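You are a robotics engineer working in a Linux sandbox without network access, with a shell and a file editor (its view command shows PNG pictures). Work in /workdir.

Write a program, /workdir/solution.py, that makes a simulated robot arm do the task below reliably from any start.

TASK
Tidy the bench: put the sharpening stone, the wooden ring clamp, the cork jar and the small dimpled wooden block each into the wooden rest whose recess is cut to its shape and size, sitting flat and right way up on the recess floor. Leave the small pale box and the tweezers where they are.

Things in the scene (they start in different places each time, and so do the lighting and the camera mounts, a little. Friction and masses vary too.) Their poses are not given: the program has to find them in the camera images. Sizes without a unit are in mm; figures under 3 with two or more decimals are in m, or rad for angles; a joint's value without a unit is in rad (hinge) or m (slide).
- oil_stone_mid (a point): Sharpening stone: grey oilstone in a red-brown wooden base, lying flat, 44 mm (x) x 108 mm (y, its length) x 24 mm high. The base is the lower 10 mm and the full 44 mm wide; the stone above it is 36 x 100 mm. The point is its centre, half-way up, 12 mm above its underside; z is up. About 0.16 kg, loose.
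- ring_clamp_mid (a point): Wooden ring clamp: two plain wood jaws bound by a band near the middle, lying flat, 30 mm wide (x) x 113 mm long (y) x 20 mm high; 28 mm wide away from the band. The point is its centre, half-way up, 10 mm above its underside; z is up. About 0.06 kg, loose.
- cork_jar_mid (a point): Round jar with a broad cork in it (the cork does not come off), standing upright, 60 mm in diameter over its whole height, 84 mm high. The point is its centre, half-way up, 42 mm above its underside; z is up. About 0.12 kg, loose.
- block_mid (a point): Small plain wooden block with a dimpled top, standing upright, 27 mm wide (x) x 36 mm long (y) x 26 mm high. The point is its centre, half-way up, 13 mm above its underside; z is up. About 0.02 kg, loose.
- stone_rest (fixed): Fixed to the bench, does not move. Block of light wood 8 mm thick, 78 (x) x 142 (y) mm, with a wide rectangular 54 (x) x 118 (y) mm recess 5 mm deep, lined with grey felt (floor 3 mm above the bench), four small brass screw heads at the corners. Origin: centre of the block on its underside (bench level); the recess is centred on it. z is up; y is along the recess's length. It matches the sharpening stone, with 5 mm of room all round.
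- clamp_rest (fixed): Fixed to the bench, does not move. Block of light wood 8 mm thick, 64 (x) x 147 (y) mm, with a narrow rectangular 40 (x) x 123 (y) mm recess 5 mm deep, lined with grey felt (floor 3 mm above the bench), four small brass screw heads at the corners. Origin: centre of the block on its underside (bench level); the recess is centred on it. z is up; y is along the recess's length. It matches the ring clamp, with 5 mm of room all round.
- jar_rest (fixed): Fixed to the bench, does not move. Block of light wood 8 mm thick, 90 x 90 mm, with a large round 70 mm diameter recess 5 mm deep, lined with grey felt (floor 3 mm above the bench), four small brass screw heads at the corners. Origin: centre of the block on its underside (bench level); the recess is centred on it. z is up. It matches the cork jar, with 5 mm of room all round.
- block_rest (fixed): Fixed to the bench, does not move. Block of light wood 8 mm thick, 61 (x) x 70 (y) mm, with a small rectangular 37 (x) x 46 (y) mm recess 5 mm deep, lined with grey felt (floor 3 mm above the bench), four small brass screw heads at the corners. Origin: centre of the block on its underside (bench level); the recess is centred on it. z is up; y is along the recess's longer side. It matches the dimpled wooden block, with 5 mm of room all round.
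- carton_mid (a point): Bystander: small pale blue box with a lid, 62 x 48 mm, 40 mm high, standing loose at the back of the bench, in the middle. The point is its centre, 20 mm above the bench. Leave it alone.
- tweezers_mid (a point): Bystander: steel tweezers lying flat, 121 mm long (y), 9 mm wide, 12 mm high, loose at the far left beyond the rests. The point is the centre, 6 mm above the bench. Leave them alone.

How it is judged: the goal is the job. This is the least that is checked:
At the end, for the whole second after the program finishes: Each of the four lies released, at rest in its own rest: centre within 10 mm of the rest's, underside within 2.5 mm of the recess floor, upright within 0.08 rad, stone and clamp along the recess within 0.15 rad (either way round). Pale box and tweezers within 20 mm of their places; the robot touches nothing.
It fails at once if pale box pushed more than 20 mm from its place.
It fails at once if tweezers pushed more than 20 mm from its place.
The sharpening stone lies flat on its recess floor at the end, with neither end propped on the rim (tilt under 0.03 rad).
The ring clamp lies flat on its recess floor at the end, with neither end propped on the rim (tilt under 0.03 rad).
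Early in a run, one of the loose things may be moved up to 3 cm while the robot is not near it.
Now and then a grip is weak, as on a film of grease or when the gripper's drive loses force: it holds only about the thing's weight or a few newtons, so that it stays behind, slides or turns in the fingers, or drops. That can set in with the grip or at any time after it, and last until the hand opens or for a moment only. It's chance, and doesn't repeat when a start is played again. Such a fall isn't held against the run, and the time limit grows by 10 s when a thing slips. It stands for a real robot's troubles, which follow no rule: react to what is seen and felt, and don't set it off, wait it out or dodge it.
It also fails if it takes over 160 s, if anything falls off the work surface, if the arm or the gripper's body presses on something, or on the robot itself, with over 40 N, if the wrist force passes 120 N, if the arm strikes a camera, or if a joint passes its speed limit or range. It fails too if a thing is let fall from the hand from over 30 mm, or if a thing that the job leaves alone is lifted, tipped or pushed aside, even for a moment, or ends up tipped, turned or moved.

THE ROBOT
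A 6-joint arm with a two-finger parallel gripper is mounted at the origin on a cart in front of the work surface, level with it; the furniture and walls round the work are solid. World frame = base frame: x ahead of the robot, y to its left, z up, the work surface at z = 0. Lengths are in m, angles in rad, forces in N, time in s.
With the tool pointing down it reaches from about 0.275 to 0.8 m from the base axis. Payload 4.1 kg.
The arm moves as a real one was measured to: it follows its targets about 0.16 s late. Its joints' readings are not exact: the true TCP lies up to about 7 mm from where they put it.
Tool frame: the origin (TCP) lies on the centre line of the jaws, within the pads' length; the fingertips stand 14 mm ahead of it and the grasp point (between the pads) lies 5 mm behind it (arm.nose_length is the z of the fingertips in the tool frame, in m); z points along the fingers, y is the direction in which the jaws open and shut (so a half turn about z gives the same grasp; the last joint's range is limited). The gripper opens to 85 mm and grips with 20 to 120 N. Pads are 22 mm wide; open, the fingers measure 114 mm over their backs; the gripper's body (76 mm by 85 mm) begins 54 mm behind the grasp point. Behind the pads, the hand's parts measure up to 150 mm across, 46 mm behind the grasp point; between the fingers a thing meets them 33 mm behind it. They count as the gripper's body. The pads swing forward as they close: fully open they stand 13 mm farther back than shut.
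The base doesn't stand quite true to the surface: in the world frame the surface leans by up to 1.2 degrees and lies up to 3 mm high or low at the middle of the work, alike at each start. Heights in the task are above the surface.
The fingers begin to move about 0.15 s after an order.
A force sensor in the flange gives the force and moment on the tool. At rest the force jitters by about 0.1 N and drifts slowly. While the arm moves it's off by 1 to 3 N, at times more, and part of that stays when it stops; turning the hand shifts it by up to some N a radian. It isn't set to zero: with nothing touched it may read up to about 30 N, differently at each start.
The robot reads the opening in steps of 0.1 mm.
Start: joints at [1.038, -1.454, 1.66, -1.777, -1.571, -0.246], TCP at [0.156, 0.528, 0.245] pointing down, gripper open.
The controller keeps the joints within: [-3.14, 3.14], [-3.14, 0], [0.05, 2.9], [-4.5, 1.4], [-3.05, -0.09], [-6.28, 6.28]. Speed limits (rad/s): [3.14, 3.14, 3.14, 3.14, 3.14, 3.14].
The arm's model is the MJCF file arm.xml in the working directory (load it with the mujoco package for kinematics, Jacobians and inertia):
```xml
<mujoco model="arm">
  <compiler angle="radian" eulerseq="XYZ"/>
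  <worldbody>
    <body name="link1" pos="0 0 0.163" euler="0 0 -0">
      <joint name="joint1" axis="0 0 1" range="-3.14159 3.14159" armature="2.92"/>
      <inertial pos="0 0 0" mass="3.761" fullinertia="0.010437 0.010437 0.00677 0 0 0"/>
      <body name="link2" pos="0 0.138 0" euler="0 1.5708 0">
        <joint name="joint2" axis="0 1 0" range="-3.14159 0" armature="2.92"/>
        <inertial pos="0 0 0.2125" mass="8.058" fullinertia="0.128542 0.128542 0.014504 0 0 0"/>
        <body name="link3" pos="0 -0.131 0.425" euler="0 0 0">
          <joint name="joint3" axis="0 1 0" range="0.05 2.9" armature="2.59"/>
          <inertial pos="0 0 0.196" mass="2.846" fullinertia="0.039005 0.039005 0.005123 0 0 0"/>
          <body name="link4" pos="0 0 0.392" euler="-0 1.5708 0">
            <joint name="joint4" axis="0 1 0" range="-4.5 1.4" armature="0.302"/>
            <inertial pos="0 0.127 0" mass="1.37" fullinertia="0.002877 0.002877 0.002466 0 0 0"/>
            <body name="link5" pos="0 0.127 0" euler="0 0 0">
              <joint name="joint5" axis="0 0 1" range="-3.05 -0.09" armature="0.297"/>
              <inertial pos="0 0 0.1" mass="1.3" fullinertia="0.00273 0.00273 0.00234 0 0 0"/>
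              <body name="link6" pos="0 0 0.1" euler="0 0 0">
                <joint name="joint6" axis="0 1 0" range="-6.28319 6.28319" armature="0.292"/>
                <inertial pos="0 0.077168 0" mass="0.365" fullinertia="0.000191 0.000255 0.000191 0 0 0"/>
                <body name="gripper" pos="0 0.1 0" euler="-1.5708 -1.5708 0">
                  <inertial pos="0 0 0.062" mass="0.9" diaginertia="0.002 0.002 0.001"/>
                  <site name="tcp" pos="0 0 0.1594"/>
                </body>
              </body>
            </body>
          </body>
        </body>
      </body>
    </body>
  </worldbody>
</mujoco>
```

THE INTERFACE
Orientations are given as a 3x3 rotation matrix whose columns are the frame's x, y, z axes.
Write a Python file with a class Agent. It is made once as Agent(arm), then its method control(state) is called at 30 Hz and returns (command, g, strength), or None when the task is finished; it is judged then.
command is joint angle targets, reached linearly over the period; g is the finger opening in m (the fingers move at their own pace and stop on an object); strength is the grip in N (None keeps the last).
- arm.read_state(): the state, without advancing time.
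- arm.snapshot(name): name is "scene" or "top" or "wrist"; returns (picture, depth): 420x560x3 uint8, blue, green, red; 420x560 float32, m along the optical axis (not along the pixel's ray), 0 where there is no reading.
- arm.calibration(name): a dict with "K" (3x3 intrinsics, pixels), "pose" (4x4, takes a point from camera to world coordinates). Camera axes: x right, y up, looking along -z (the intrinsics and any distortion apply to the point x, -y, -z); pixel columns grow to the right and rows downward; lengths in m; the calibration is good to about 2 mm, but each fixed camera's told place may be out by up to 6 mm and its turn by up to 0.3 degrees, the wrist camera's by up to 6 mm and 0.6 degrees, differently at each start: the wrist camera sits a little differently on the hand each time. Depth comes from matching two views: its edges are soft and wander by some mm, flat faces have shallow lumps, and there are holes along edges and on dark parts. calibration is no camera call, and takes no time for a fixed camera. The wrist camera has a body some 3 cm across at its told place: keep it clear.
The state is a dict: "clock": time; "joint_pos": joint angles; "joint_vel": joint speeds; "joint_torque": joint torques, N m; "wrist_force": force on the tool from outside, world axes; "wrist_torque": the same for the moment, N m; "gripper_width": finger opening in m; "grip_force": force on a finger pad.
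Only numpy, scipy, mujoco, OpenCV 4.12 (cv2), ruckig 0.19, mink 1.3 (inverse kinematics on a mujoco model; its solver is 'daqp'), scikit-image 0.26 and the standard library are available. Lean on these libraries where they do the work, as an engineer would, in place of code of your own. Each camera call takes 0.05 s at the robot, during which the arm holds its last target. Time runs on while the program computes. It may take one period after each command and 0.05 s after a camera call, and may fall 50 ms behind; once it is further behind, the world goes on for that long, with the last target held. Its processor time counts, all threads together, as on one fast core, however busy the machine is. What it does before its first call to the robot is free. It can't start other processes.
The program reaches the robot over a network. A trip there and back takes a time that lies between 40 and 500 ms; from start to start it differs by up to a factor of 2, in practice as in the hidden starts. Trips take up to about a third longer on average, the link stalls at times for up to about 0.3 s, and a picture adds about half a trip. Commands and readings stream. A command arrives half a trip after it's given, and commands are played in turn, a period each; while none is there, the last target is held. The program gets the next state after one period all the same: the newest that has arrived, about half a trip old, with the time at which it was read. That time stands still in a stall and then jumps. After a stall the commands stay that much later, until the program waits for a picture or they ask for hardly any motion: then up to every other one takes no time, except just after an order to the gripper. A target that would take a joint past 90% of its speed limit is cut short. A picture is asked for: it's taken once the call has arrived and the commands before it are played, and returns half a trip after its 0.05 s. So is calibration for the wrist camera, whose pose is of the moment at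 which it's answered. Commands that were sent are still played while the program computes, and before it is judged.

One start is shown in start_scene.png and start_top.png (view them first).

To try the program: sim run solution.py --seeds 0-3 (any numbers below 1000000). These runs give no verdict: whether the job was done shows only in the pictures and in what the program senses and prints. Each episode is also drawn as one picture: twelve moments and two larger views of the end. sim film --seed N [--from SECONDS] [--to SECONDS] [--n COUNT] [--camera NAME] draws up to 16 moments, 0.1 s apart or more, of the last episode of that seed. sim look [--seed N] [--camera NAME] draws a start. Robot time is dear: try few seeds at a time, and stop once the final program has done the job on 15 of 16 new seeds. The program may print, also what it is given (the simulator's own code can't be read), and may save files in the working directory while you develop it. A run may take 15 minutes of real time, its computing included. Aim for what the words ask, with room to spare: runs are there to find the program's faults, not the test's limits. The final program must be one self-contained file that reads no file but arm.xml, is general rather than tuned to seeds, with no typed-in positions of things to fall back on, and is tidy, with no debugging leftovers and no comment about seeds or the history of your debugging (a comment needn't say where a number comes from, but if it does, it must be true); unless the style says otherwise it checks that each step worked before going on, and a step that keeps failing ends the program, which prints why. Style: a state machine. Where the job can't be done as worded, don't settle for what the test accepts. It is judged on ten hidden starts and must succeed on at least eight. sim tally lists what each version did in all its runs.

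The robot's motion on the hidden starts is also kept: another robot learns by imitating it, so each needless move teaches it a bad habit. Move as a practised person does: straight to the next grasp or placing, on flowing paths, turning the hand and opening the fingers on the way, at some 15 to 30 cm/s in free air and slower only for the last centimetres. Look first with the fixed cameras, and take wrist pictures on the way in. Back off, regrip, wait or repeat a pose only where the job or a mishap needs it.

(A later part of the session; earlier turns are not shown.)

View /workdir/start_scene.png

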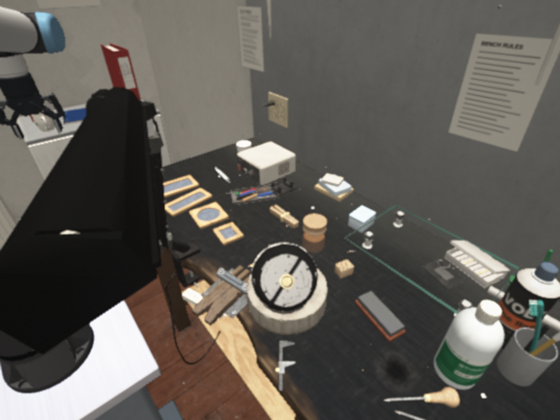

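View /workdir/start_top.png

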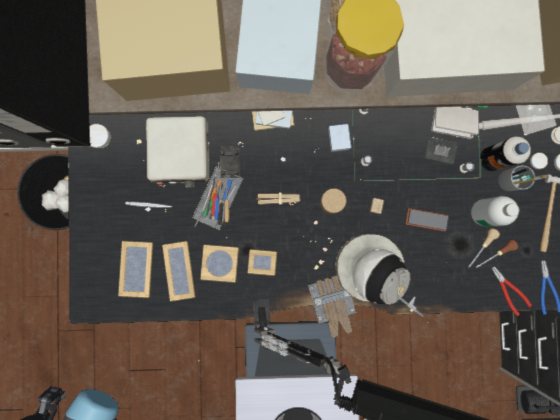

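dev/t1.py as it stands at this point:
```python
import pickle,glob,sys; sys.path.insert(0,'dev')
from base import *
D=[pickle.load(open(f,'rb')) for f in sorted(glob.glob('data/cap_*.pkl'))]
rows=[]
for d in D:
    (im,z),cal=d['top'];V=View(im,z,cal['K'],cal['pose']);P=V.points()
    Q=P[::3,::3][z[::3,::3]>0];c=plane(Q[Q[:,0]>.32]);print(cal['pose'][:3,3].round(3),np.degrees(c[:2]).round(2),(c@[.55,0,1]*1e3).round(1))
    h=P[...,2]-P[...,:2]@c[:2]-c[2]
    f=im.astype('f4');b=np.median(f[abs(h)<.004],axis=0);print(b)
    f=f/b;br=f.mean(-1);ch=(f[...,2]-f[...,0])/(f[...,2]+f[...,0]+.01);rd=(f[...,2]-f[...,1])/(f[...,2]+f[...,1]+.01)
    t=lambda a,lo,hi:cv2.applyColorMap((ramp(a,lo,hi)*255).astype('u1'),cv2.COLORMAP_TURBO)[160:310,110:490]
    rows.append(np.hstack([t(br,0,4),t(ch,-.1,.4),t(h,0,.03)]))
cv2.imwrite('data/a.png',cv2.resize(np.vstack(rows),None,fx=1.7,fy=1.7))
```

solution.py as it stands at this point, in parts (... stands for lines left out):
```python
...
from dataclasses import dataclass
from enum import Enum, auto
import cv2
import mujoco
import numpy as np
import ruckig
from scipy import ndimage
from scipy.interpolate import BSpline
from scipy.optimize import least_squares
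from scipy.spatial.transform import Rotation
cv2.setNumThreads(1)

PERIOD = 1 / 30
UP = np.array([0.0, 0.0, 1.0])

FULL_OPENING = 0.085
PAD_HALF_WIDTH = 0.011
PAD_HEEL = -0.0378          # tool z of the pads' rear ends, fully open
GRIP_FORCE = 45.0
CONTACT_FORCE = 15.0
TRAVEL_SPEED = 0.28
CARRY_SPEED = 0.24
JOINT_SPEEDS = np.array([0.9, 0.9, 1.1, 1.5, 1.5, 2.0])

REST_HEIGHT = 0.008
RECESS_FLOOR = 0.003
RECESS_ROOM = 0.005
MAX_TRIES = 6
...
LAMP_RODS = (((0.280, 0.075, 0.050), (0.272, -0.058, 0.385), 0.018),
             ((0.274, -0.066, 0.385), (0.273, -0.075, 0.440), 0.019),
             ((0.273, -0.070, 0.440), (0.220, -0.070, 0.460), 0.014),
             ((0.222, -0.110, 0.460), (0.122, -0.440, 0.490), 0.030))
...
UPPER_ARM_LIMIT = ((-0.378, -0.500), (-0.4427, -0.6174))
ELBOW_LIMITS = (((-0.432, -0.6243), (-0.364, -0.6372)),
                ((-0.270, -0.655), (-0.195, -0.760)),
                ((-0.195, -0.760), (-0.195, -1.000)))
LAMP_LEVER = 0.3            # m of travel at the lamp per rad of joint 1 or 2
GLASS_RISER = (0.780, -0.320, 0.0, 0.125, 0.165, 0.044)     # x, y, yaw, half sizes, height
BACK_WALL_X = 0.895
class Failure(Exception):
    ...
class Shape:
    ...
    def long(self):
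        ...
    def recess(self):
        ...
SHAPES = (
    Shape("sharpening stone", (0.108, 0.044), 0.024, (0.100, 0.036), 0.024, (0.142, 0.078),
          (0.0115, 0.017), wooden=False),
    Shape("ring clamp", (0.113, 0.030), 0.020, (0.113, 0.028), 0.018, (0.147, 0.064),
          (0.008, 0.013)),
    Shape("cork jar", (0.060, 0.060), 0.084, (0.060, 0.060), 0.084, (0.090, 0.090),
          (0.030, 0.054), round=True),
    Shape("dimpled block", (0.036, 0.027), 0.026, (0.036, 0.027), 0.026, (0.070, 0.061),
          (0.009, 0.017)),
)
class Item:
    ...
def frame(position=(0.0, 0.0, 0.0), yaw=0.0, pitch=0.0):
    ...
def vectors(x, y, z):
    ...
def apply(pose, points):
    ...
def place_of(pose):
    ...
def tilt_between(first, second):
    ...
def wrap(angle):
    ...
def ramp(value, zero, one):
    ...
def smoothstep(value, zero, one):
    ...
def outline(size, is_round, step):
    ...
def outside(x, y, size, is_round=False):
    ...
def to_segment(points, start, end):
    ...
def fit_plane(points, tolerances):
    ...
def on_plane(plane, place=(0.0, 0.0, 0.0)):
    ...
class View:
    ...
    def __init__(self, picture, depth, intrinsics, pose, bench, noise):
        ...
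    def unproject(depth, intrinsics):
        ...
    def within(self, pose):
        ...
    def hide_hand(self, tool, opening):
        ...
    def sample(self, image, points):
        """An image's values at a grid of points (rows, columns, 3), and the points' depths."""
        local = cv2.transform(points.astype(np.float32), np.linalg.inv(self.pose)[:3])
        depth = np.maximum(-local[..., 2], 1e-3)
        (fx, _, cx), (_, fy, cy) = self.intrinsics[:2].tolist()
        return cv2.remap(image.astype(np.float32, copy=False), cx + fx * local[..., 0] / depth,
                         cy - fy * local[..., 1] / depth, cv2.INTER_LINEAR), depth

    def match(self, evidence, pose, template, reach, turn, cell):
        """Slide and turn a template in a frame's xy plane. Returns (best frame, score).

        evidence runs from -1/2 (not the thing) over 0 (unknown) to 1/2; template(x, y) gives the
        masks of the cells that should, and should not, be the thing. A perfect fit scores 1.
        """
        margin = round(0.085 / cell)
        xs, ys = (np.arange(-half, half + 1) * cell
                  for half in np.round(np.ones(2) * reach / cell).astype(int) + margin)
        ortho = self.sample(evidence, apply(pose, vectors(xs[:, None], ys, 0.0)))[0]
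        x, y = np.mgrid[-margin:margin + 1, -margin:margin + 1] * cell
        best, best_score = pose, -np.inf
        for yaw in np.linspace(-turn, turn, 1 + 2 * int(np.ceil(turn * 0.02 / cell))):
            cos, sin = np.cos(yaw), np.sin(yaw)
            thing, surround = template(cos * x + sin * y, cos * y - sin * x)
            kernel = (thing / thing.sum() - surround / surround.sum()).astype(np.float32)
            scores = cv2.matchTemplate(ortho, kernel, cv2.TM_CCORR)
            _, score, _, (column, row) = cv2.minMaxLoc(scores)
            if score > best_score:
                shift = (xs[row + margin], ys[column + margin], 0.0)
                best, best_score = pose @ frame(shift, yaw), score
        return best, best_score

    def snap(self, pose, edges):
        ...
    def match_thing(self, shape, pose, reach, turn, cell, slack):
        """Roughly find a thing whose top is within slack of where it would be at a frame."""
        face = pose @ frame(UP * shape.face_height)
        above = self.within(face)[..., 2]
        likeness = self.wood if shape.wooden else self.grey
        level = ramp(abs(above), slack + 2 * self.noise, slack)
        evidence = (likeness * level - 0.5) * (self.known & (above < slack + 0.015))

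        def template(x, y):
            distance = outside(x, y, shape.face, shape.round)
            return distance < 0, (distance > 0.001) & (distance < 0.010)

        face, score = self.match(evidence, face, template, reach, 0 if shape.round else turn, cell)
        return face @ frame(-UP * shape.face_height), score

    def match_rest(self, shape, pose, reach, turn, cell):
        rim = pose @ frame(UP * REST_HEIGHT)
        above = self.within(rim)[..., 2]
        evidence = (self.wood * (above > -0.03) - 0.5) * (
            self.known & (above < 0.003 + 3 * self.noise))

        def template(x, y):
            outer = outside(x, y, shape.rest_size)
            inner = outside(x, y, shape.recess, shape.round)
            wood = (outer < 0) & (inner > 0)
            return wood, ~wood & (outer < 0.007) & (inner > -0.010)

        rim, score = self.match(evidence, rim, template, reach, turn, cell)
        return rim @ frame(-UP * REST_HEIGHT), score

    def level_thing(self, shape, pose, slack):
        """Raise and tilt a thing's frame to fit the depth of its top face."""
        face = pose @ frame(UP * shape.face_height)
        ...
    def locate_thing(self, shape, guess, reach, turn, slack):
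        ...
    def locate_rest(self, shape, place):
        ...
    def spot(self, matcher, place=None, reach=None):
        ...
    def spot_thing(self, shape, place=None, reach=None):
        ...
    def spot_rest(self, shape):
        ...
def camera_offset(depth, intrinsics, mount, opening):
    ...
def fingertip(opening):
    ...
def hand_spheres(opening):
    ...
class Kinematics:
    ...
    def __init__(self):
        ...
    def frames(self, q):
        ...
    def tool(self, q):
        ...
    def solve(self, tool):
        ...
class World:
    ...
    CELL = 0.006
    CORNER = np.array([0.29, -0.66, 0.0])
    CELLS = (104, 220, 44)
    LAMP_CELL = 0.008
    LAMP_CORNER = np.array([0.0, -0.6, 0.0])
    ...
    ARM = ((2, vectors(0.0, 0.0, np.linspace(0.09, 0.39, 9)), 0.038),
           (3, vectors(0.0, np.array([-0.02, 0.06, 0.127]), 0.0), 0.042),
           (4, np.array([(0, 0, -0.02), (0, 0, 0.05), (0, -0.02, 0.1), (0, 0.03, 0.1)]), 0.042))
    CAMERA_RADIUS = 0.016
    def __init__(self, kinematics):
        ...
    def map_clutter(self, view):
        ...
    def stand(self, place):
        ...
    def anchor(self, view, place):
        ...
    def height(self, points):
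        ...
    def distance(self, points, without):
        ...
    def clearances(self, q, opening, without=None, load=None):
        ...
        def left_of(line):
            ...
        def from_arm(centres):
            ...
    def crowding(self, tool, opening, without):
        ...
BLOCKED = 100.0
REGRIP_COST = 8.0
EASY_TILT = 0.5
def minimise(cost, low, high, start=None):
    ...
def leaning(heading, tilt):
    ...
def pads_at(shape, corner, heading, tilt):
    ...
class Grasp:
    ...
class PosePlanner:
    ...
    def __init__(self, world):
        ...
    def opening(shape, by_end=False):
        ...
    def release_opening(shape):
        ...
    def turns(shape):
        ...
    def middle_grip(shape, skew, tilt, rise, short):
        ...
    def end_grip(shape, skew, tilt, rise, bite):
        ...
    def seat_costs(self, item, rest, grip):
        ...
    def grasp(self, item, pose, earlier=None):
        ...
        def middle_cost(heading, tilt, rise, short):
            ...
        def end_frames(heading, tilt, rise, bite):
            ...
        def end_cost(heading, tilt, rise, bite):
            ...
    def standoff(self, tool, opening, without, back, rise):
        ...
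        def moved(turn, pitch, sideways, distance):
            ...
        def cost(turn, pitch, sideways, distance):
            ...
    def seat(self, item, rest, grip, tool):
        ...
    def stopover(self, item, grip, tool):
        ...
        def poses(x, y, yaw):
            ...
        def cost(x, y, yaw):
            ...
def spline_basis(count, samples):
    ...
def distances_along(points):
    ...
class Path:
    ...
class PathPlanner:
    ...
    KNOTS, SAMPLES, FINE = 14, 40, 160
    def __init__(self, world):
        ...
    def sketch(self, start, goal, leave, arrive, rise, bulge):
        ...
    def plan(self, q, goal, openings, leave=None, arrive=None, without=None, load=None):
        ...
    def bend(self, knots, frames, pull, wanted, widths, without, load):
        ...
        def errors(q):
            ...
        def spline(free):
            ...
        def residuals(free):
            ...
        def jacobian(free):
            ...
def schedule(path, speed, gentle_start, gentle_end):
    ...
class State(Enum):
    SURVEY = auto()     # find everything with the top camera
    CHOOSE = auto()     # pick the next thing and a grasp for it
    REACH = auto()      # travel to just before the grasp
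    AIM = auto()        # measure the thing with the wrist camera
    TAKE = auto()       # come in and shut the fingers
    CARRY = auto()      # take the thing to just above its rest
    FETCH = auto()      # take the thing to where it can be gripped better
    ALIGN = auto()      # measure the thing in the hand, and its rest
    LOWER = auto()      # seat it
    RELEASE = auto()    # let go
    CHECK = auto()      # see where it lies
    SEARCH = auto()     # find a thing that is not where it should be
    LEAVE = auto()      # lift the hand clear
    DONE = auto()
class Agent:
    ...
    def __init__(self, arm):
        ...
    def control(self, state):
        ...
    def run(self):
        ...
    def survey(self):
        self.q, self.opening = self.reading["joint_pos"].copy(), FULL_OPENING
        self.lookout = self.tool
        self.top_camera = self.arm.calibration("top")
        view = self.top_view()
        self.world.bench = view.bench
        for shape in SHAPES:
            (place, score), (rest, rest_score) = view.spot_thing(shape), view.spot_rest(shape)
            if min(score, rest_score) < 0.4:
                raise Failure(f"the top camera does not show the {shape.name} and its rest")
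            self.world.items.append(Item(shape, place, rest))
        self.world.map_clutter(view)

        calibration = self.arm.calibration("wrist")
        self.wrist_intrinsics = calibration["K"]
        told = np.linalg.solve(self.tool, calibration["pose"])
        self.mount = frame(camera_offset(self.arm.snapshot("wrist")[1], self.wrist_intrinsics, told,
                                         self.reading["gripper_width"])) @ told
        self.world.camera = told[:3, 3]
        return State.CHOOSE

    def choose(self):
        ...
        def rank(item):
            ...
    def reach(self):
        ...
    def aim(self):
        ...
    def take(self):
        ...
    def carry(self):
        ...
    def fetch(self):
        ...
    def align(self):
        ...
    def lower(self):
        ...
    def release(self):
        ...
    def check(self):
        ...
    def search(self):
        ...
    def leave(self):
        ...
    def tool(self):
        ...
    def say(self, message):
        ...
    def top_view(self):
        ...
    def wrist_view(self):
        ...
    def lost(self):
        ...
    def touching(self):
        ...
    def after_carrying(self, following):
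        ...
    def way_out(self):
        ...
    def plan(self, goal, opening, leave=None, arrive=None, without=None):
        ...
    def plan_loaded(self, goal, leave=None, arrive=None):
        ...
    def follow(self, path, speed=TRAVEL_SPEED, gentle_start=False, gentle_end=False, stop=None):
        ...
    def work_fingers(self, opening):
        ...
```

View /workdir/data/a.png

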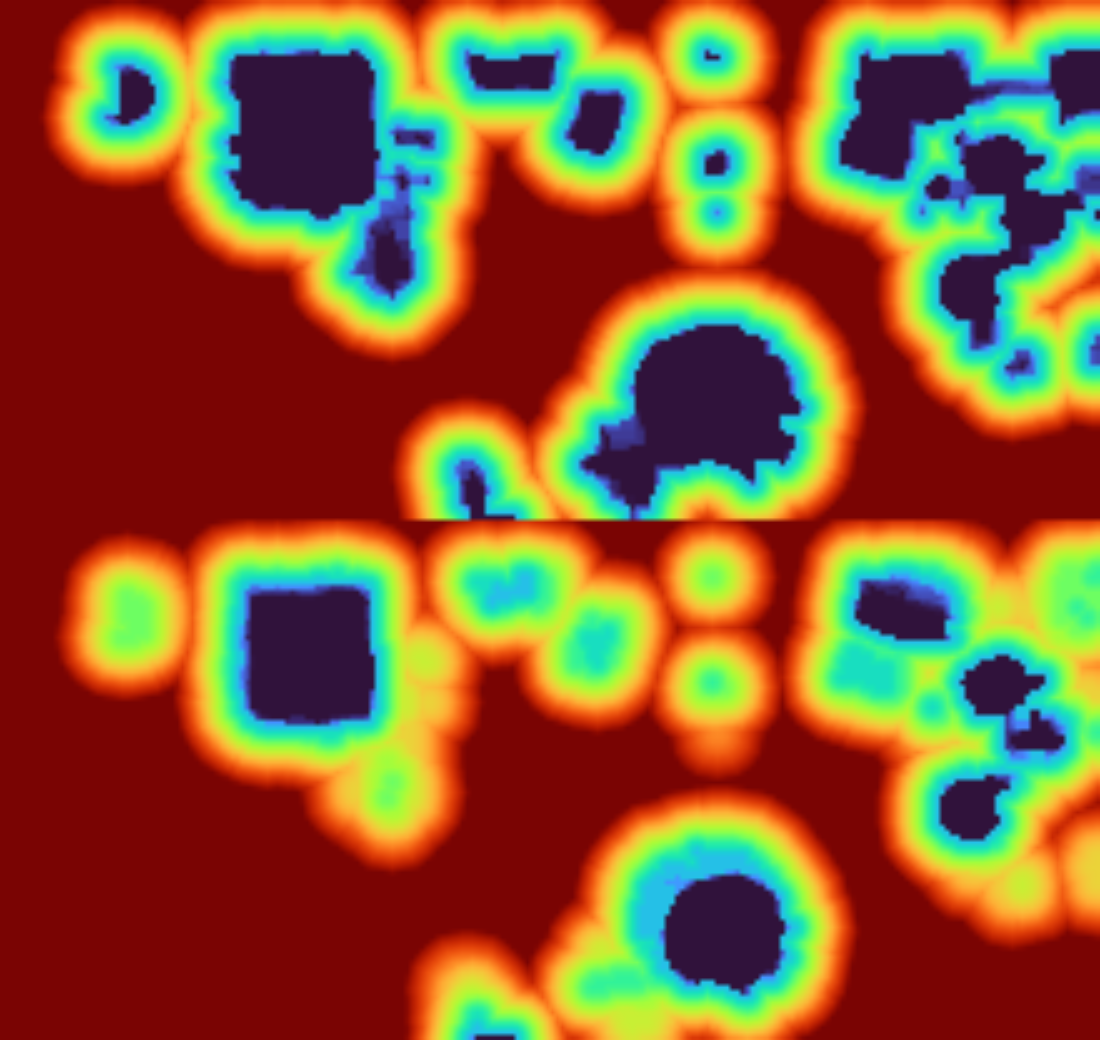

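```bash
cd /workdir; python - <<'E'
s=open('solution.py').read()
s=s.replace("PAD_HEEL = -0.0378 ","PAD_HEEL = -0.0364 ")
s=s.replace("def match(self, evidence, pose, template, reach, turn, cell):","def match(self, evidence, pose, template, size, reach, turn, cell):")
s=s.replace("margin = round(0.085 / cell)","margin = round((np.hypot(*size) / 2 + 0.01) / cell)")
s=s.replace("np.ceil(turn * 0.02 / cell)","np.ceil(turn * (0.1 * size[0] + 0.00005 / cell) / cell)")
s=s.replace("""        face, score = self.match(evidence, face, template, reach, 0 if shape.round else turn, cell)""","""        face, score = self.match(evidence, face, template, shape.face, reach,
                                 0.0 if shape.round else turn, cell)""")
s=s.replace("self.match(evidence, rim, template, reach, turn, cell)","self.match(evidence, rim, template, shape.rest_size, reach,\n                                min(turn, np.pi / 4) if shape.round else turn, cell)")
s=s.replace("""            self.world.items.append(Item(shape, place, rest))
""","""            self.world.items.append(Item(shape, place, rest))
""")
open('solution.py','w').write(s)
E
cat > dev/plan.py <<'E'
import pickle,glob,sys,time; sys.path.insert(0,'.')
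import solution as S
from solution import *
np.set_printoptions(suppress=True,precision=3,linewidth=170)
D=[pickle.load(open(f,'rb')) for f in sorted(glob.glob('data/cap_*.pkl'))]
V=len(sys.argv)>3
class Fake:
    def __init__(s,a): s.a=a;s.bench=a.world.bench.copy()
    def locate_thing(s,shape,guess,*k): return guess
    def locate_rest(s,shape,place): return on_plane(s.bench,place)
    def spot_thing(s,shape,place=None,reach=None): return place,1
class Arm:
    def __init__(s,d): s.d=d
    def snapshot(s,n): return s.d[n][0]
    def calibration(s,n): return s.d[n][1]
class A(Agent):
    def survey(s):
        r=super().survey();g=s.rng;u=g.uniform
        slots=[(u(.61,.645),u(.025,.045)),(u(.61,.645),u(-.105,-.08)),(u(.528,.565),u(-.36,-.342))];o=g.permutation(3)
        ry=np.array([.087,.2,.311,.422])[g.permutation(4)]
        for i,it in enumerate(s.world.items):
            it.place=np.array([*slots[o[i]],np.pi/2+u(-.36,.36)]) if i<3 else np.array([u(.593,.617),u(-.247,-.205),u(-.45,.45)])
            it.rest=np.array([u(.425,.465),ry[i]+u(-.005,.005),u(-.16,.16)+np.pi/2*(i==3)])
        s.top_view=lambda:Fake(s);return r
    def wrist_view(s): s.seen_from=s.tool;return Fake(s)
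    def check(s):
        it=s.item;it.seated=np.linalg.norm((it.place-it.rest)[:2])<.01;return State.CHOOSE
    def say(s,m): s.msg=m
    def follow(s,path,*a,**k):
        t=s.reading['clock'];r=yield from super().follow(path,*a,**k)
        g=s.world.clearances(path.joints,np.maximum(path.openings,s.reading['gripper_width']*(path.openings==0)),s.item)[0]
        T=s.tool
        if V: print('  %-8s %-6s cpu %.2f dur %.1f len %.2f/%.2f zmax %.3f'%(s.item.shape.name[:8],sys._getframe(1).f_code.co_name,s.cpu,s.reading['clock']-t,distances_along(path.points)[-1],np.linalg.norm(path.points[0]-path.points[-1]),path.points[:,2].max()),T[:3,3],'az %.0f tilt %.0f'%(np.degrees(np.arctan2(-T[1,2],-T[0,2])),np.degrees(np.arccos(-T[2,2]))),g[:,:4].min(0)*1e3,'%.1f'%(g[:,5:].min()*1e3),g[:,5:].min(0).argmin()+5,'cost %.1f'%s.grasp.cost,s.grasp.settings if sys._getframe(1).f_code.co_name=='take' else '')
        s.cpu=0;s.tr.append(path.points);return r
im=[]
for seed in range(int(sys.argv[1]),int(sys.argv[2])):
    d=D[seed%6];a=A(Arm(d));a.rng=np.random.default_rng(seed);a.cpu=0;a.tr=[];st=dict(d['st']);tot=0;vm=0
    while True:
        t=time.process_time();r=a.control(dict(st));t=time.process_time()-t
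        if t>.02: a.cpu+=t;tot+=t
        if r is None: break
        vm=max(vm,abs(r[0]-st['joint_pos']).max()*30)
        w=r[1] if r[1]>0 else a.item.shape.face[1]
        st.update(clock=st['clock']+PERIOD,joint_pos=r[0],gripper_width=w,grip_force=45*(r[1]==0))
    print(seed,'t %.1f cpu %.1f vmax %.1f'%(st['clock'],tot,vm),[i.tries for i in a.world.items],a.msg,*([(i.shape.name[:4],i.place,i.rest) for i in a.world.items if not i.seated]))
E
export OMP_NUM_THREADS=1 OPENBLAS_NUM_THREADS=1; python dev/plan.py 0 4 v
```

```text
  sharpeni reach  cpu 1.04 dur 2.9 len 0.68/0.68 zmax 0.245 [0.624 0.068 0.08 ] az 103 tilt 54 [223.975 126.568  40.549  46.175] 15.8 5 cost 1.0 
  sharpeni take   cpu 0.14 dur 1.0 len 0.07/0.07 zmax 0.080 [0.632 0.032 0.024] az 103 tilt 55 [193.087 108.865  40.549  46.128] 16.8 22 cost 1.0 [1.796 0.951 0.012 0.   ]
  sharpeni carry  cpu 0.14 dur 1.9 len 0.19/0.18 zmax 0.055 [0.467 0.084 0.055] az -9 tilt 54 [120.871  20.341  17.478  46.067] 13.9 22 cost 1.0 
  sharpeni lower  cpu 0.22 dur 1.0 len 0.06/0.05 zmax 0.055 [0.427 0.09  0.026] az -9 tilt 54 [120.871  19.978  79.262  84.537] 9.0 22 cost 1.0 
  cork jar reach  cpu 0.53 dur 1.6 len 0.29/0.28 zmax 0.126 [ 0.625 -0.087  0.126] az 53 tilt 42 [125.134  19.77   39.416  66.752] 8.8 23 cost 0.2 
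  cork jar take   cpu 0.20 dur 1.0 len 0.07/0.07 zmax 0.126 [ 0.607 -0.11   0.062] az 53 tilt 41 [114.881  11.463  39.008  66.16 ] 17.9 5 cost 0.1 [0.933 0.718 0.054 0.   ]
  cork jar carry  cpu 0.36 dur 2.2 len 0.38/0.36 zmax 0.105 [0.457 0.216 0.103] az 54 tilt 41 [114.881  11.463  37.699  65.545] 16.8 5 cost 0.1 
  cork jar lower  cpu 0.04 dur 1.0 len 0.05/0.05 zmax 0.103 [0.438 0.19  0.066] az 54 tilt 41 [266.28  155.953  61.777  77.303] 35.6 5 cost 0.1 
  dimpled  reach  cpu 0.51 dur 2.4 len 0.50/0.45 zmax 0.139 [ 0.636 -0.214  0.086] az 12 tilt 44 [10.838  8.574 54.961 72.676] 8.4 23 cost 2.1 
  dimpled  take   cpu 0.28 dur 1.0 len 0.07/0.07 zmax 0.086 [ 0.606 -0.22   0.025] az 10 tilt 45 [ 6.532  8.045 58.845 75.131] 8.0 30 cost 2.0 [ 0.176  0.787  0.014 -0.005]
  dimpled  carry  cpu 0.26 dur 3.7 len 0.72/0.70 zmax 0.065 [0.435 0.458 0.065] az 99 tilt 45 [ 6.532  8.045 41.622 67.974] 10.8 34 cost 2.0 
  dimpled  lower  cpu 0.03 dur 1.0 len 0.06/0.05 zmax 0.065 [0.441 0.423 0.029] az 99 tilt 45 [347.745 293.473  39.522  66.919] 10.2 22 cost 2.0 
0 t 21.1 cpu 3.9 vmax 1.6 [1, 0, 1, 1] stopped in CHOOSE: cannot reach the ring clamp ('ring', array([ 0.558, -0.344,  1.736]), array([0.432, 0.315, 0.013]))
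  cork jar reach  cpu 0.71 dur 2.9 len 0.69/0.69 zmax 0.245 [0.638 0.053 0.132] az 46 tilt 28 [162.8    59.764  63.117  78.741] 58.2 5 cost 0.0 
  cork jar take   cpu 0.11 dur 1.0 len 0.07/0.07 zmax 0.132 [0.623 0.039 0.062] az 46 tilt 29 [154.712  54.671  61.919  78.217] 50.3 5 cost 0.0 [0.809 0.498 0.054 0.   ]
  cork jar carry  cpu 0.07 dur 1.5 len 0.21/0.19 zmax 0.109 [0.444 0.096 0.109] az 46 tilt 28 [154.712  54.671  61.919  78.217] 44.8 5 cost 0.0 
  cork jar lower  cpu 0.02 dur 0.9 len 0.05/0.05 zmax 0.109 [0.428 0.079 0.065] az 46 tilt 28 [227.937  75.601  64.574  79.356] 42.3 8 cost 0.0 
  ring cla reach  cpu 0.29 dur 1.7 len 0.26/0.22 zmax 0.114 [ 0.608 -0.047  0.083] az 101 tilt 46 [179.448  58.885  44.177  56.216] 8.1 23 cost 1.3 
  ring cla take   cpu 0.08 dur 1.0 len 0.07/0.07 zmax 0.083 [ 0.615 -0.079  0.021] az 101 tilt 46 [145.639  41.437  65.374  56.216] 14.3 22 cost 1.2 [1.763 0.802 0.01  0.001]
  ring cla carry  cpu 0.24 dur 3.0 len 0.57/0.55 zmax 0.080 [0.399 0.425 0.064] az 174 tilt 46 [145.639  41.437  69.441  55.109] 11.6 22 cost 1.2 
  ring cla lower  cpu 0.03 dur 1.0 len 0.06/0.05 zmax 0.064 [0.435 0.422 0.029] az 174 tilt 46 [372.34  293.899 107.632  65.767] 6.7 22 cost 1.2 
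  dimpled  reach  cpu 0.25 dur 3.1 len 0.70/0.67 zmax 0.083 [ 0.632 -0.218  0.083] az 15 tilt 47 [11.378  6.801 29.054 57.642] 8.4 22 cost 1.7 
  dimpled  take   cpu 0.16 dur 1.0 len 0.07/0.07 zmax 0.083 [ 0.599 -0.227  0.024] az 15 tilt 48 [ 9.223  9.055 54.627 73.148] 10.0 30 cost 1.7 [ 0.256  0.833  0.014 -0.002]
  dimpled  carry  cpu 0.21 dur 3.2 len 0.61/0.59 zmax 0.066 [0.463 0.349 0.066] az 91 tilt 47 [ 9.223  9.055 38.625 66.302] 9.2 36 cost 1.7 
  dimpled  lower  cpu 0.03 dur 1.0 len 0.06/0.05 zmax 0.066 [0.463 0.313 0.032] az 91 tilt 47 [320.123 246.43   36.219  65.046] 10.4 22 cost 1.7 
1 t 21.7 cpu 2.4 vmax 2.0 [0, 1, 1, 1] stopped in CHOOSE: cannot reach the sharpening stone ('shar', array([ 0.54 , -0.352,  1.231]), array([ 0.455,  0.2  , -0.054]))
  ring cla reach  cpu 0.73 dur 3.0 len 0.69/0.67 zmax 0.245 [0.615 0.071 0.086] az 96 tilt 56 [225.94  129.728  25.88   45.356] 16.0 5 cost 1.6 
  ring cla take   cpu 0.24 dur 1.0 len 0.07/0.07 zmax 0.086 [0.619 0.033 0.028] az 96 tilt 54 [197.268 109.567  25.421  43.78 ] 13.9 22 cost 1.6 [1.676 0.941 0.01  0.   ]
  ring cla carry  cpu 0.21 dur 1.8 len 0.25/0.22 zmax 0.062 [0.484 0.207 0.062] az 8 tilt 54 [175.723 100.731  14.965  42.338] 11.7 22 cost 1.6 
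  ring cla lower  cpu 0.03 dur 1.0 len 0.06/0.05 zmax 0.062 [0.444 0.201 0.032] az 8 tilt 54 [176.222 100.941  79.193  84.537] 6.8 22 cost 1.6 
  cork jar reach  cpu 0.24 dur 2.0 len 0.38/0.37 zmax 0.123 [ 0.661 -0.085  0.123] az 39 tilt 53 [83.263 47.903 42.5   67.226] 8.2 22 cost 0.6 
  cork jar take   cpu 0.11 dur 1.0 len 0.07/0.07 zmax 0.123 [ 0.632 -0.107  0.068] az 38 tilt 53 [81.817 30.231 40.779 66.445] 18.0 19 cost 0.6 [0.67  0.919 0.053 0.   ]
  cork jar carry  cpu 0.20 dur 2.1 len 0.34/0.30 zmax 0.104 [0.436 0.116 0.104] az 98 tilt 55 [81.817 27.976 11.727 48.312] 16.0 5 cost 0.6 
  cork jar lower  cpu 0.10 dur 1.0 len 0.06/0.05 zmax 0.104 [0.442 0.076 0.072] az 98 tilt 52 [287.772 153.521  18.342  46.389] 3.8 5 cost 0.6 
  dimpled  reach  cpu 0.39 dur 2.4 len 0.41/0.34 zmax 0.120 [ 0.635 -0.205  0.091] az 10 tilt 44 [10.819  9.513 10.59  47.258] 3.8 5 cost 1.6 
  dimpled  take   cpu 0.25 dur 1.0 len 0.07/0.07 zmax 0.091 [ 0.603 -0.21   0.03 ] az 10 tilt 46 [ 9.613  8.965 60.868 76.057] 9.6 30 cost 1.6 [ 0.169  0.811  0.013 -0.005]
  dimpled  carry  cpu 0.34 dur 3.6 len 0.71/0.69 zmax 0.074 [0.438 0.459 0.072] az 90 tilt 46 [ 9.613  8.965 49.214 71.352] 9.1 36 cost 1.6 
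  dimpled  lower  cpu 0.02 dur 1.0 len 0.06/0.05 zmax 0.072 [0.438 0.423 0.037] az 90 tilt 46 [336.432 287.409  47.084  70.382] 9.5 22 cost 1.6 
2 t 21.1 cpu 3.1 vmax 1.6 [0, 1, 1, 1] stopped in CHOOSE: cannot reach the sharpening stone ('shar', array([ 0.55 , -0.347,  1.684]), array([ 0.447,  0.308, -0.022]))
  ring cla reach  cpu 0.88 dur 3.4 len 0.74/0.67 zmax 0.248 [0.612 0.068 0.088] az 91 tilt 53 [222.1   123.488  25.071  49.652] 1.0 6 cost 1.4 
  ring cla take   cpu 0.19 dur 1.1 len 0.07/0.07 zmax 0.088 [0.613 0.032 0.027] az 92 tilt 49 [195.353 102.553  24.63   48.757] 13.5 5 cost 1.4 [1.613 0.857 0.01  0.   ]
  ring cla carry  cpu 0.22 dur 1.5 len 0.16/0.14 zmax 0.063 [0.494 0.088 0.063] az -4 tilt 49 [130.237  30.365  21.819  48.336] 11.3 22 cost 1.4 
  ring cla lower  cpu 0.04 dur 1.0 len 0.06/0.05 zmax 0.063 [0.457 0.091 0.03 ] az -4 tilt 49 [130.798  30.159  79.171  84.533] 6.4 22 cost 1.4 
  sharpeni reach  cpu 0.19 dur 1.5 len 0.26/0.25 zmax 0.095 [ 0.646 -0.064  0.095] az 74 tilt 36 [135.705  30.014  42.959  66.447] 8.0 22 cost 0.3 
  sharpeni take   cpu 0.08 dur 1.0 len 0.07/0.07 zmax 0.095 [ 0.638 -0.089  0.029] az 74 tilt 36 [126.309  23.625  48.953  66.053] 17.0 5 cost 0.3 [1.296 0.633 0.013 0.   ]
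  sharpeni carry  cpu 0.17 dur 3.0 len 0.56/0.54 zmax 0.090 [0.471 0.421 0.076] az -2 tilt 36 [126.309  23.625  44.323  65.016] 14.3 22 cost 0.3 
  sharpeni lower  cpu 0.03 dur 1.0 len 0.05/0.05 zmax 0.076 [0.442 0.422 0.035] az -2 tilt 36 [253.03  179.396  83.306  84.537] 9.4 22 cost 0.3 
  dimpled  reach  cpu 0.30 dur 3.1 len 0.70/0.68 zmax 0.094 [ 0.646 -0.227  0.094] az 14 tilt 42 [ 9.313  8.737 59.8   76.321] 8.8 23 cost 3.7 
  dimpled  take   cpu 0.23 dur 1.1 len 0.07/0.07 zmax 0.094 [ 0.616 -0.234  0.031] az 10 tilt 42 [ 2.852  6.189 58.062 74.971] 4.2 30 cost 3.6 [ 0.181  0.741  0.016 -0.002]
  dimpled  carry  cpu 0.42 dur 2.8 len 0.52/0.50 zmax 0.074 [0.461 0.234 0.074] az 90 tilt 42 [ 2.852  6.189 34.258 63.968] 4.7 30 cost 3.6 
  dimpled  lower  cpu 0.04 dur 1.0 len 0.06/0.05 zmax 0.074 [0.46  0.201 0.037] az 90 tilt 42 [300.579 193.173  37.144  64.929] 12.3 22 cost 3.6 
  cork jar reach  cpu 0.50 dur 2.7 len 0.56/0.53 zmax 0.104 [ 0.575 -0.316  0.104] az 37 tilt 72 [ 9.722  8.415  9.004 45.913] 8.9 22 cost 6.7 
  cork jar take   cpu 0.50 dur 1.1 len 0.07/0.06 zmax 0.104 [ 0.539 -0.346  0.063] az 39 tilt 74 [ 0.501  2.951  0.613 40.705] 20.8 45 cost 6.3 [0.677 1.296 0.054 0.017]
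  cork jar carry  cpu 0.41 dur 3.7 len 0.75/0.69 zmax 0.113 [0.494 0.342 0.084] az 40 tilt 72 [ 0.501  2.951  0.613 39.01 ] 20.8 45 cost 6.3 
  cork jar lower  cpu 0.02 dur 1.2 len 0.06/0.05 zmax 0.089 [0.46  0.315 0.072] az 40 tilt 74 [183.899 214.588  66.012  82.031] 42.5 41 cost 6.3 
  cork jar leave  cpu 0.16 dur 0.9 len 0.06/0.06 zmax 0.118 [0.487 0.337 0.118] az 40 tilt 74 [189.749 216.312  62.596  82.031] 42.5 41 cost 6.3 
3 t 31.5 cpu 4.4 vmax 2.0 [1, 1, 1, 1] all four things are in their rests
```

```bash
cd /workdir; cat > dev/wrap.py <<'E'


import pickle as _p, sys as _s, time as _t, traceback as _tb
np.set_printoptions(suppress=True,precision=4,linewidth=200)
_Base=Agent
_LT,_LR=View.locate_thing,View.locate_rest
_REC=[]
def _lt(v,shape,guess,*a):
    r=_LT(v,shape,guess,*a);v.rec['fits'].append(('thing',shape.name,guess,a,r))
    if r is not None:
        o=np.linalg.solve(guess,r);print('      %s %s d'%(v.rec['tag'],shape.name[:5]),(o[:3,3]*1e3).round(1),'yaw %.3f tilt %.3f'%(place_of(o)[2],tilt_between(guess,r)),place_of(r))
    return r
def _lr(v,shape,place):
    r=_LR(v,shape,place);v.rec['fits'].append(('rest',shape.name,place,(),r))
    if r is not None: print('      %s rest d'%v.rec['tag'],((place_of(r)-place)*[1e3,1e3,1]).round(2),'z %.4f'%r[2,3])
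    return r
View.locate_thing,View.locate_rest=_lt,_lr
class Agent(_Base):
    def __init__(s,arm):
        super().__init__(arm);s.log=[];s.tag='';s.name='data/run_%d.pkl'%(_t.time()*1e3);s.top_view_n=0
    def control(s,st):
        try: r=super().control(st)
        except Exception: _tb.print_exc(file=_s.stdout);r=None
        s.log.append((s.tag,st,r))
        if r is None: s.dump()
        return r
    def dump(s): _p.dump(dict(log=s.log,rec=_REC),open(s.name,'wb'));print(s.name)
    def keep(s,v,cam,bench):
        v.rec=dict(cam=cam,tag=_s._getframe(2).f_code.co_name,clock=s.reading['clock'],pic=v.picture.astype('u1'),depth=v.depth,K=v.intrinsics,pose=v.pose,bench=bench,tool=getattr(s,'seen_from',None),width=s.reading['gripper_width'],fits=[]);_REC.append(v.rec);return v
    def top_view(s): b=s.world.bench.copy();return s.keep(super().top_view(),'top',b)
    def wrist_view(s): b=s.world.bench.copy();return s.keep(super().wrist_view(),'wrist',b)
    def follow(s,path,*a,**k):
        s.tag=_s._getframe(1).f_code.co_name;t=s.reading['clock'];f0=s.reading['wrist_force'].copy();n=len(s.log)
        T=s.kinematics.tool(path.joints[-1])
        print('%6.1f %s %s ->'%(t,s.tag,s.item.shape.name[:5]),T[:3,3],'az %.0f tilt %.0f w %.4f'%(np.degrees(np.arctan2(-T[1,2],-T[0,2])),np.degrees(np.arccos(-T[2,2])),s.reading['gripper_width']),*(('cost %.1f'%s.grasp.cost,s.grasp.settings) if s.tag=='take' else ()))
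        r=yield from super().follow(path,*a,**k);s.tag+='+'
        if not r: print('      braked',s.reading['wrist_force']-f0)
        return r
E
cat > dev/go.sh <<'E'
cd /workdir; cat solution.py dev/wrap.py $2 > dev/traced.py; sim run dev/traced.py --seeds $1
E
cat > dev/show.py <<'E'
import pickle,sys; sys.path.insert(0,'.')
from solution import *
R=pickle.load(open(sys.argv[1],'rb'))['rec'];redo='redo' in sys.argv;SH={s.name:s for s in SHAPES};ims=[]
for r in R:
    if r['cam']=='top' and r['tag']!='search': continue
    im=cv2.resize(r['pic'],None,fx=2,fy=2,interpolation=2)
    if redo and r['cam']=='wrist': v=View(r['pic'],r['depth'],r['K'],r['pose'],r['bench'],.001);v.hide_hand(r['tool'],r['width'])
    def draw(P,c):
        L=apply(np.linalg.inv(r['pose']),P);K=r['K']
        for u,w in zip(K[0,2]-K[0,0]*L[:,0]/L[:,2],K[1,2]+K[1,1]*L[:,1]/L[:,2]): cv2.circle(im,(int((2*u+.5)*4),int((2*w+.5)*4)),7,c,-1,16,2)
    for kind,n,g,a,p in r['fits']:
        s=SH[n]
        if redo:
            p0=p;p=v.locate_thing(s,g,*a) if kind=='thing' else v.locate_rest(s,g)
            if (p is None)!=(p0 is None) or p is not None and abs(p-p0).max()>.002: print(r['clock'],kind,n,None if p is None else place_of(p),None if p0 is None else place_of(p0))
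        if p is None: cv2.putText(im,kind+' FAIL',(10,90),0,1.3,(0,0,255),3);continue
        if kind=='thing': draw(apply(p,outline(s.face,s.round,.004)[0]+UP*s.face_height),(0,0,255))
        else:
            for z,o in ((s.rest_size,False),(s.recess,s.round)): draw(apply(p,outline(z,o,.004)[0]+UP*REST_HEIGHT),(255,0,0))
    cv2.putText(im,'%s %.1f'%(r['tag'],r['clock']),(10,40),0,1.3,(0,255,0),3);ims.append(cv2.resize(im,(640,480),interpolation=3))
a=[int(k) for k in sys.argv[2:] if k.lstrip('-').isdigit()];ims=ims[slice(*a)] if a else ims
ims+=[ims[0]*0]*(-len(ims)%3)
cv2.imwrite('data/a.png',np.vstack([np.hstack(ims[i:i+3]) for i in range(0,len(ims),3)]))
E
bash dev/go.sh 3
```

```text
seed 3: stopped at 93.13 s: the program stopped with an error, or used up its computing time (93.13 s, 3.88 s of it while the program computed)
  peaks (forces smoothed over 0.04 s; joint_speed as a share of its limit): {'wrist_N': 12.65, 'joint_speed': 0.48}
  printed:
    Traceback (most recent call last):
      File "/workdir/dev/traced.py", line 1334, in control
        if r is None: s.dump()
                      ~~~~~~^^
      File "/workdir/dev/traced.py", line 1336, in dump
        def dump(s): _p.dump(dict(log=s.log,rec=_REC),open(s.name,'wb'));print(s.name)
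                     ~~~~~~~^^^^^^^^^^^^^^^^^^^^^^^^^^^^^^^^^^^^^^^^^^^^
    OSError: [Errno 27] File too large
       0.0 reach ring  -> [0.6302 0.0466 0.0916] az 96 tilt 28 w 0.0854
          aim ring  d [-3.7  3.5  1.1] yaw -0.012 tilt 0.017 [ 0.636   0.0271 -1.4829]
       4.3 take ring  -> [0.636  0.028  0.0286] az 95 tilt 29 w 0.0560 cost 0.8 [ 1.6545  0.5135  0.01   -0.0003]
       5.9 carry ring  -> [0.4274 0.2976 0.0742] az 175 tilt 30 w 0.0262
          align rest d [ 3.77  4.67 -0.01] z 0.0005
          align ring  d [ 0.6  2.  -0.1] yaw 0.016 tilt 0.014 [ 0.4292  0.2995 -0.0808]
       8.6 lower ring  -> [0.4552 0.2961 0.0311] az 173 tilt 29 w 0.0260
          check ring  d [-0.1 -0.1  4.3] yaw 0.005 tilt 0.007 [ 0.4567  0.2999 -0.1028]
      10.3 s  the ring clamp is in its rest
      10.3 reach sharp -> [ 0.5836 -0.063   0.0805] az 109 tilt 60 w 0.0480
          aim sharp d [ 1.7 -3.9  0.3] yaw -0.033 tilt 0.004 [ 0.5944 -0.1066 -1.2552]
      12.9 take sharp -> [ 0.5933 -0.1033  0.0287] az 107 tilt 60 w 0.0640 cost 1.5 [1.8704 1.0527 0.0125 0.0018]
      14.6 carry sharp -> [0.4748 0.1878 0.0569] az -0 tilt 60 w 0.0345
          align rest d [-0.2   5.48  0.01] z 0.0001
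      17.6 s  cannot make out the sharpening stone over its rest
      17.6 fetch sharp -> [0.5475 0.098  0.0317] az 6 tilt 60 w 0.0345
          check sharp d [-2.9  0.3  0.3] yaw 0.008 tilt 0.003 [ 0.5469  0.0977 -3.0297]
      20.1 reach sharp -> [0.5674 0.0998 0.0993] az 6 tilt 27 w 0.0620
          aim sharp d [-1.2  0.6  0.3] yaw -0.005 tilt 0.002 [ 0.5481  0.0973 -3.035 ]
      21.6 take sharp -> [0.5494 0.0974 0.0301] az 6 tilt 29 w 0.0640 cost 0.3 [0.1074 0.5023 0.0125 0.0003]
      23.3 carry sharp -> [0.4532 0.1875 0.077 ] az -1 tilt 28 w 0.0344
          align rest d [0.59 4.32 0.01] z 0.0001
      24.9 s  cannot make out the sharpening stone over its rest
      24.9 fetch sharp -> [0.5501 0.0932 0.0324] az 13 tilt 29 w 0.0344
          check sharp d [1.2 0.1 0.3] yaw 0.002 tilt 0.001 [ 0.5477  0.0926 -2.9197]
      27.6 reach sharp -> [0.5692 0.0971 0.0989] az 12 tilt 29 w 0.0620
          aim sharp d [-0.7  0.3  0.2] yaw -0.000 tilt 0.002 [ 0.5485  0.0924 -2.92  ]
      28.9 take sharp -> [0.549  0.0926 0.0317] az 13 tilt 29 w 0.0640 cost 0.2 [ 0.2229  0.498   0.0123 -0.0003]
      30.6 carry sharp -> [0.4524 0.187  0.0788] az -1 tilt 28 w 0.0343
          align rest d [0.53 4.85 0.01] z 0.0001
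      32.3 s  cannot make out the sharpening stone over its rest
      32.3 fetch sharp -> [0.5552 0.0896 0.0321] az 11 tilt 29 w 0.0342
          check sharp d [0.8 0.1 0.3] yaw 0.000 tilt 0.001 [ 0.5538  0.0893 -2.9481]
      34.9 reach sharp -> [0.574  0.0934 0.0993] az 12 tilt 27 w 0.0620
          aim sharp d [-1.   0.4  0.3] yaw 0.001 tilt 0.002 [ 0.5548  0.0892 -2.9472]
      36.2 take sharp -> [0.5556 0.0893 0.0321] az 11 tilt 28 w 0.0640 cost 0.2 [ 0.1943  0.4807  0.0125 -0.0001]
      37.9 carry sharp -> [0.4514 0.1874 0.0787] az -1 tilt 27 w 0.0342
          align rest d [0.48 4.72 0.01] z 0.0000
      39.6 s  cannot make out the sharpening stone over its rest
      39.6 fetch sharp -> [0.5463 0.0994 0.0322] az 5 tilt 28 w 0.0342
          check sharp d [1.  0.2 0.3] yaw -0.000 tilt 0.002 [ 0.5446  0.0991 -3.0626]
      42.1 reach sharp -> [0.5655 0.1005 0.0996] az 4 tilt 27 w 0.0620
          aim sharp d [-0.8  0.3  0.2] yaw -0.000 tilt 0.004 [ 0.5454  0.0989 -3.0627]
      43.4 take sharp -> [0.5465 0.099  0.0322] az 5 tilt 28 w 0.0640 cost 0.3 [0.0821 0.4965 0.0124 0.0002]
      45.1 carry sharp -> [0.4525 0.1869 0.0787] az -1 tilt 28 w 0.0342
          align rest d [0.24 5.37 0.01] z 0.0001
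          align sharp d [ 5.   1.  -3.4] yaw 0.003 tilt 0.009 [0.4466 0.186  3.1284]
      46.7 lower sharp -> [0.4346 0.1935 0.0353] az 1 tilt 28 w 0.0342
          check sharp d [-1.5  0.1  3.2] yaw -0.004 tilt 0.002 [ 0.4297  0.1933 -3.133 ]
      48.7 s  the sharpening stone is in its rest
      48.7 reach dimpl -> [ 0.6305 -0.2407  0.0894] az 21 tilt 49 w 0.0620
          aim dimpl d [-2.8 -2.4  0.8] yaw 0.110 tilt 0.024 [ 0.5981 -0.2552  0.4246]
      51.6 take dimpl -> [ 0.5969 -0.2556  0.0307] az 21 tilt 50 w 0.0550 cost 1.9 [ 0.3723  0.877   0.014  -0.0034]
      53.3 carry dimpl -> [0.4241 0.1137 0.0655] az 96 tilt 50 w 0.0244
      56.2 s  cannot make out the dimpled block over its rest
      56.2 fetch dimpl -> [0.5048 0.1004 0.0339] az 95 tilt 50 w 0.0244
          check dimpl d [1.  0.2 0.7] yaw 0.028 tilt 0.012 [0.5044 0.1027 1.6883]
      58.5 reach dimpl -> [0.5012 0.1301 0.0959] az 96 tilt 35 w 0.0450
          aim dimpl d [2.4 0.3 0.8] yaw -0.003 tilt 0.019 [0.5038 0.105  1.6858]
      59.9 take dimpl -> [0.5037 0.1068 0.0323] az 95 tilt 35 w 0.0550 cost 0.7 [1.6507 0.6155 0.0119 0.0002]
      61.5 carry dimpl -> [0.4247 0.1078 0.0758] az 96 tilt 36 w 0.0244
      63.0 s  cannot make out the dimpled block over its rest
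      63.0 fetch dimpl -> [0.5038 0.1054 0.0324] az 95 tilt 35 w 0.0244
          check dimpl d [-2.8 -0.4  0.6] yaw 0.040 tilt 0.020 [0.5045 0.1008 1.6934]
      65.3 reach dimpl -> [0.5015 0.1287 0.0965] az 96 tilt 35 w 0.0450
          aim dimpl d [1.  0.2 0.8] yaw -0.002 tilt 0.003 [0.5042 0.1018 1.6911]
      66.7 take dimpl -> [0.5041 0.1035 0.0317] az 95 tilt 36 w 0.0550 cost 0.7 [1.6611 0.6243 0.012  0.    ]
      68.4 carry dimpl -> [0.4244 0.1076 0.0743] az 96 tilt 37 w 0.0245
      69.9 s  cannot make out the dimpled block over its rest
      69.9 fetch dimpl -> [0.5029 0.1033 0.0325] az 96 tilt 36 w 0.0245
          check dimpl d [-0.9 -0.1  0.7] yaw 0.043 tilt 0.015 [0.5033 0.1007 1.7112]
      72.4 reach dimpl -> [0.5003 0.1287 0.0981] az 96 tilt 34 w 0.0450
          aim dimpl d [ 1.3 -0.1  0.8] yaw 0.001 tilt 0.008 [0.5032 0.102  1.712 ]
      73.8 take dimpl -> [0.503  0.1038 0.0321] az 96 tilt 36 w 0.0550 cost 0.7 [1.6744 0.6226 0.0122 0.0002]
      75.4 carry dimpl -> [0.4247 0.1076 0.0748] az 96 tilt 37 w 0.0244
      76.9 s  cannot make out the dimpled block over its rest
      76.9 fetch dimpl -> [0.5036 0.1019 0.0328] az 96 tilt 36 w 0.0244
          check dimpl d [-1.4 -0.1  0.7] yaw 0.043 tilt 0.015 [0.504  0.0988 1.7111]
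      79.2 reach dimpl -> [0.5007 0.1266 0.096 ] az 96 tilt 36 w 0.0450
          aim dimpl d [ 1.1 -0.2  0.8] yaw -0.000 tilt 0.010 [0.504  0.0998 1.7111]
      80.5 take dimpl -> [0.5038 0.1017 0.0317] az 97 tilt 36 w 0.0550 cost 0.7 [1.6869 0.625  0.012  0.0003]
      82.2 carry dimpl -> [0.4244 0.1078 0.0743] az 96 tilt 37 w 0.0245
      83.8 s  cannot make out the dimpled block over its rest
      83.8 fetch dimpl -> [0.5034 0.1039 0.0324] az 95 tilt 36 w 0.0245
          check dimpl d [-1.  -0.2  0.7] yaw 0.027 tilt 0.014 [0.5039 0.101  1.6883]
      86.1 reach dimpl -> [0.5012 0.1289 0.0963] az 95 tilt 36 w 0.0450
          aim dimpl d [1.1 0.1 0.8] yaw -0.002 tilt 0.005 [0.5036 0.102  1.6867]
      87.5 take dimpl -> [0.5035 0.104  0.0317] az 94 tilt 36 w 0.0550 cost 0.7 [1.6407 0.6243 0.012  0.0003]
      89.2 carry dimpl -> [0.4244 0.1078 0.0743] az 96 tilt 37 w 0.0245
      90.7 s  cannot make out the dimpled block over its rest
      90.7 fetch dimpl -> [0.5029 0.1035 0.0325] az 96 tilt 36 w 0.0245
          check dimpl d [-1.1 -0.5  0.7] yaw 0.055 tilt 0.026 [0.5037 0.1005 1.724 ]
      93.1 s  stopped in CHOOSE: the dimpled block is not in its rest after 6 tries
seed 3 drawn, picture: /workdir/pics/film_14_3.png
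1 run
```

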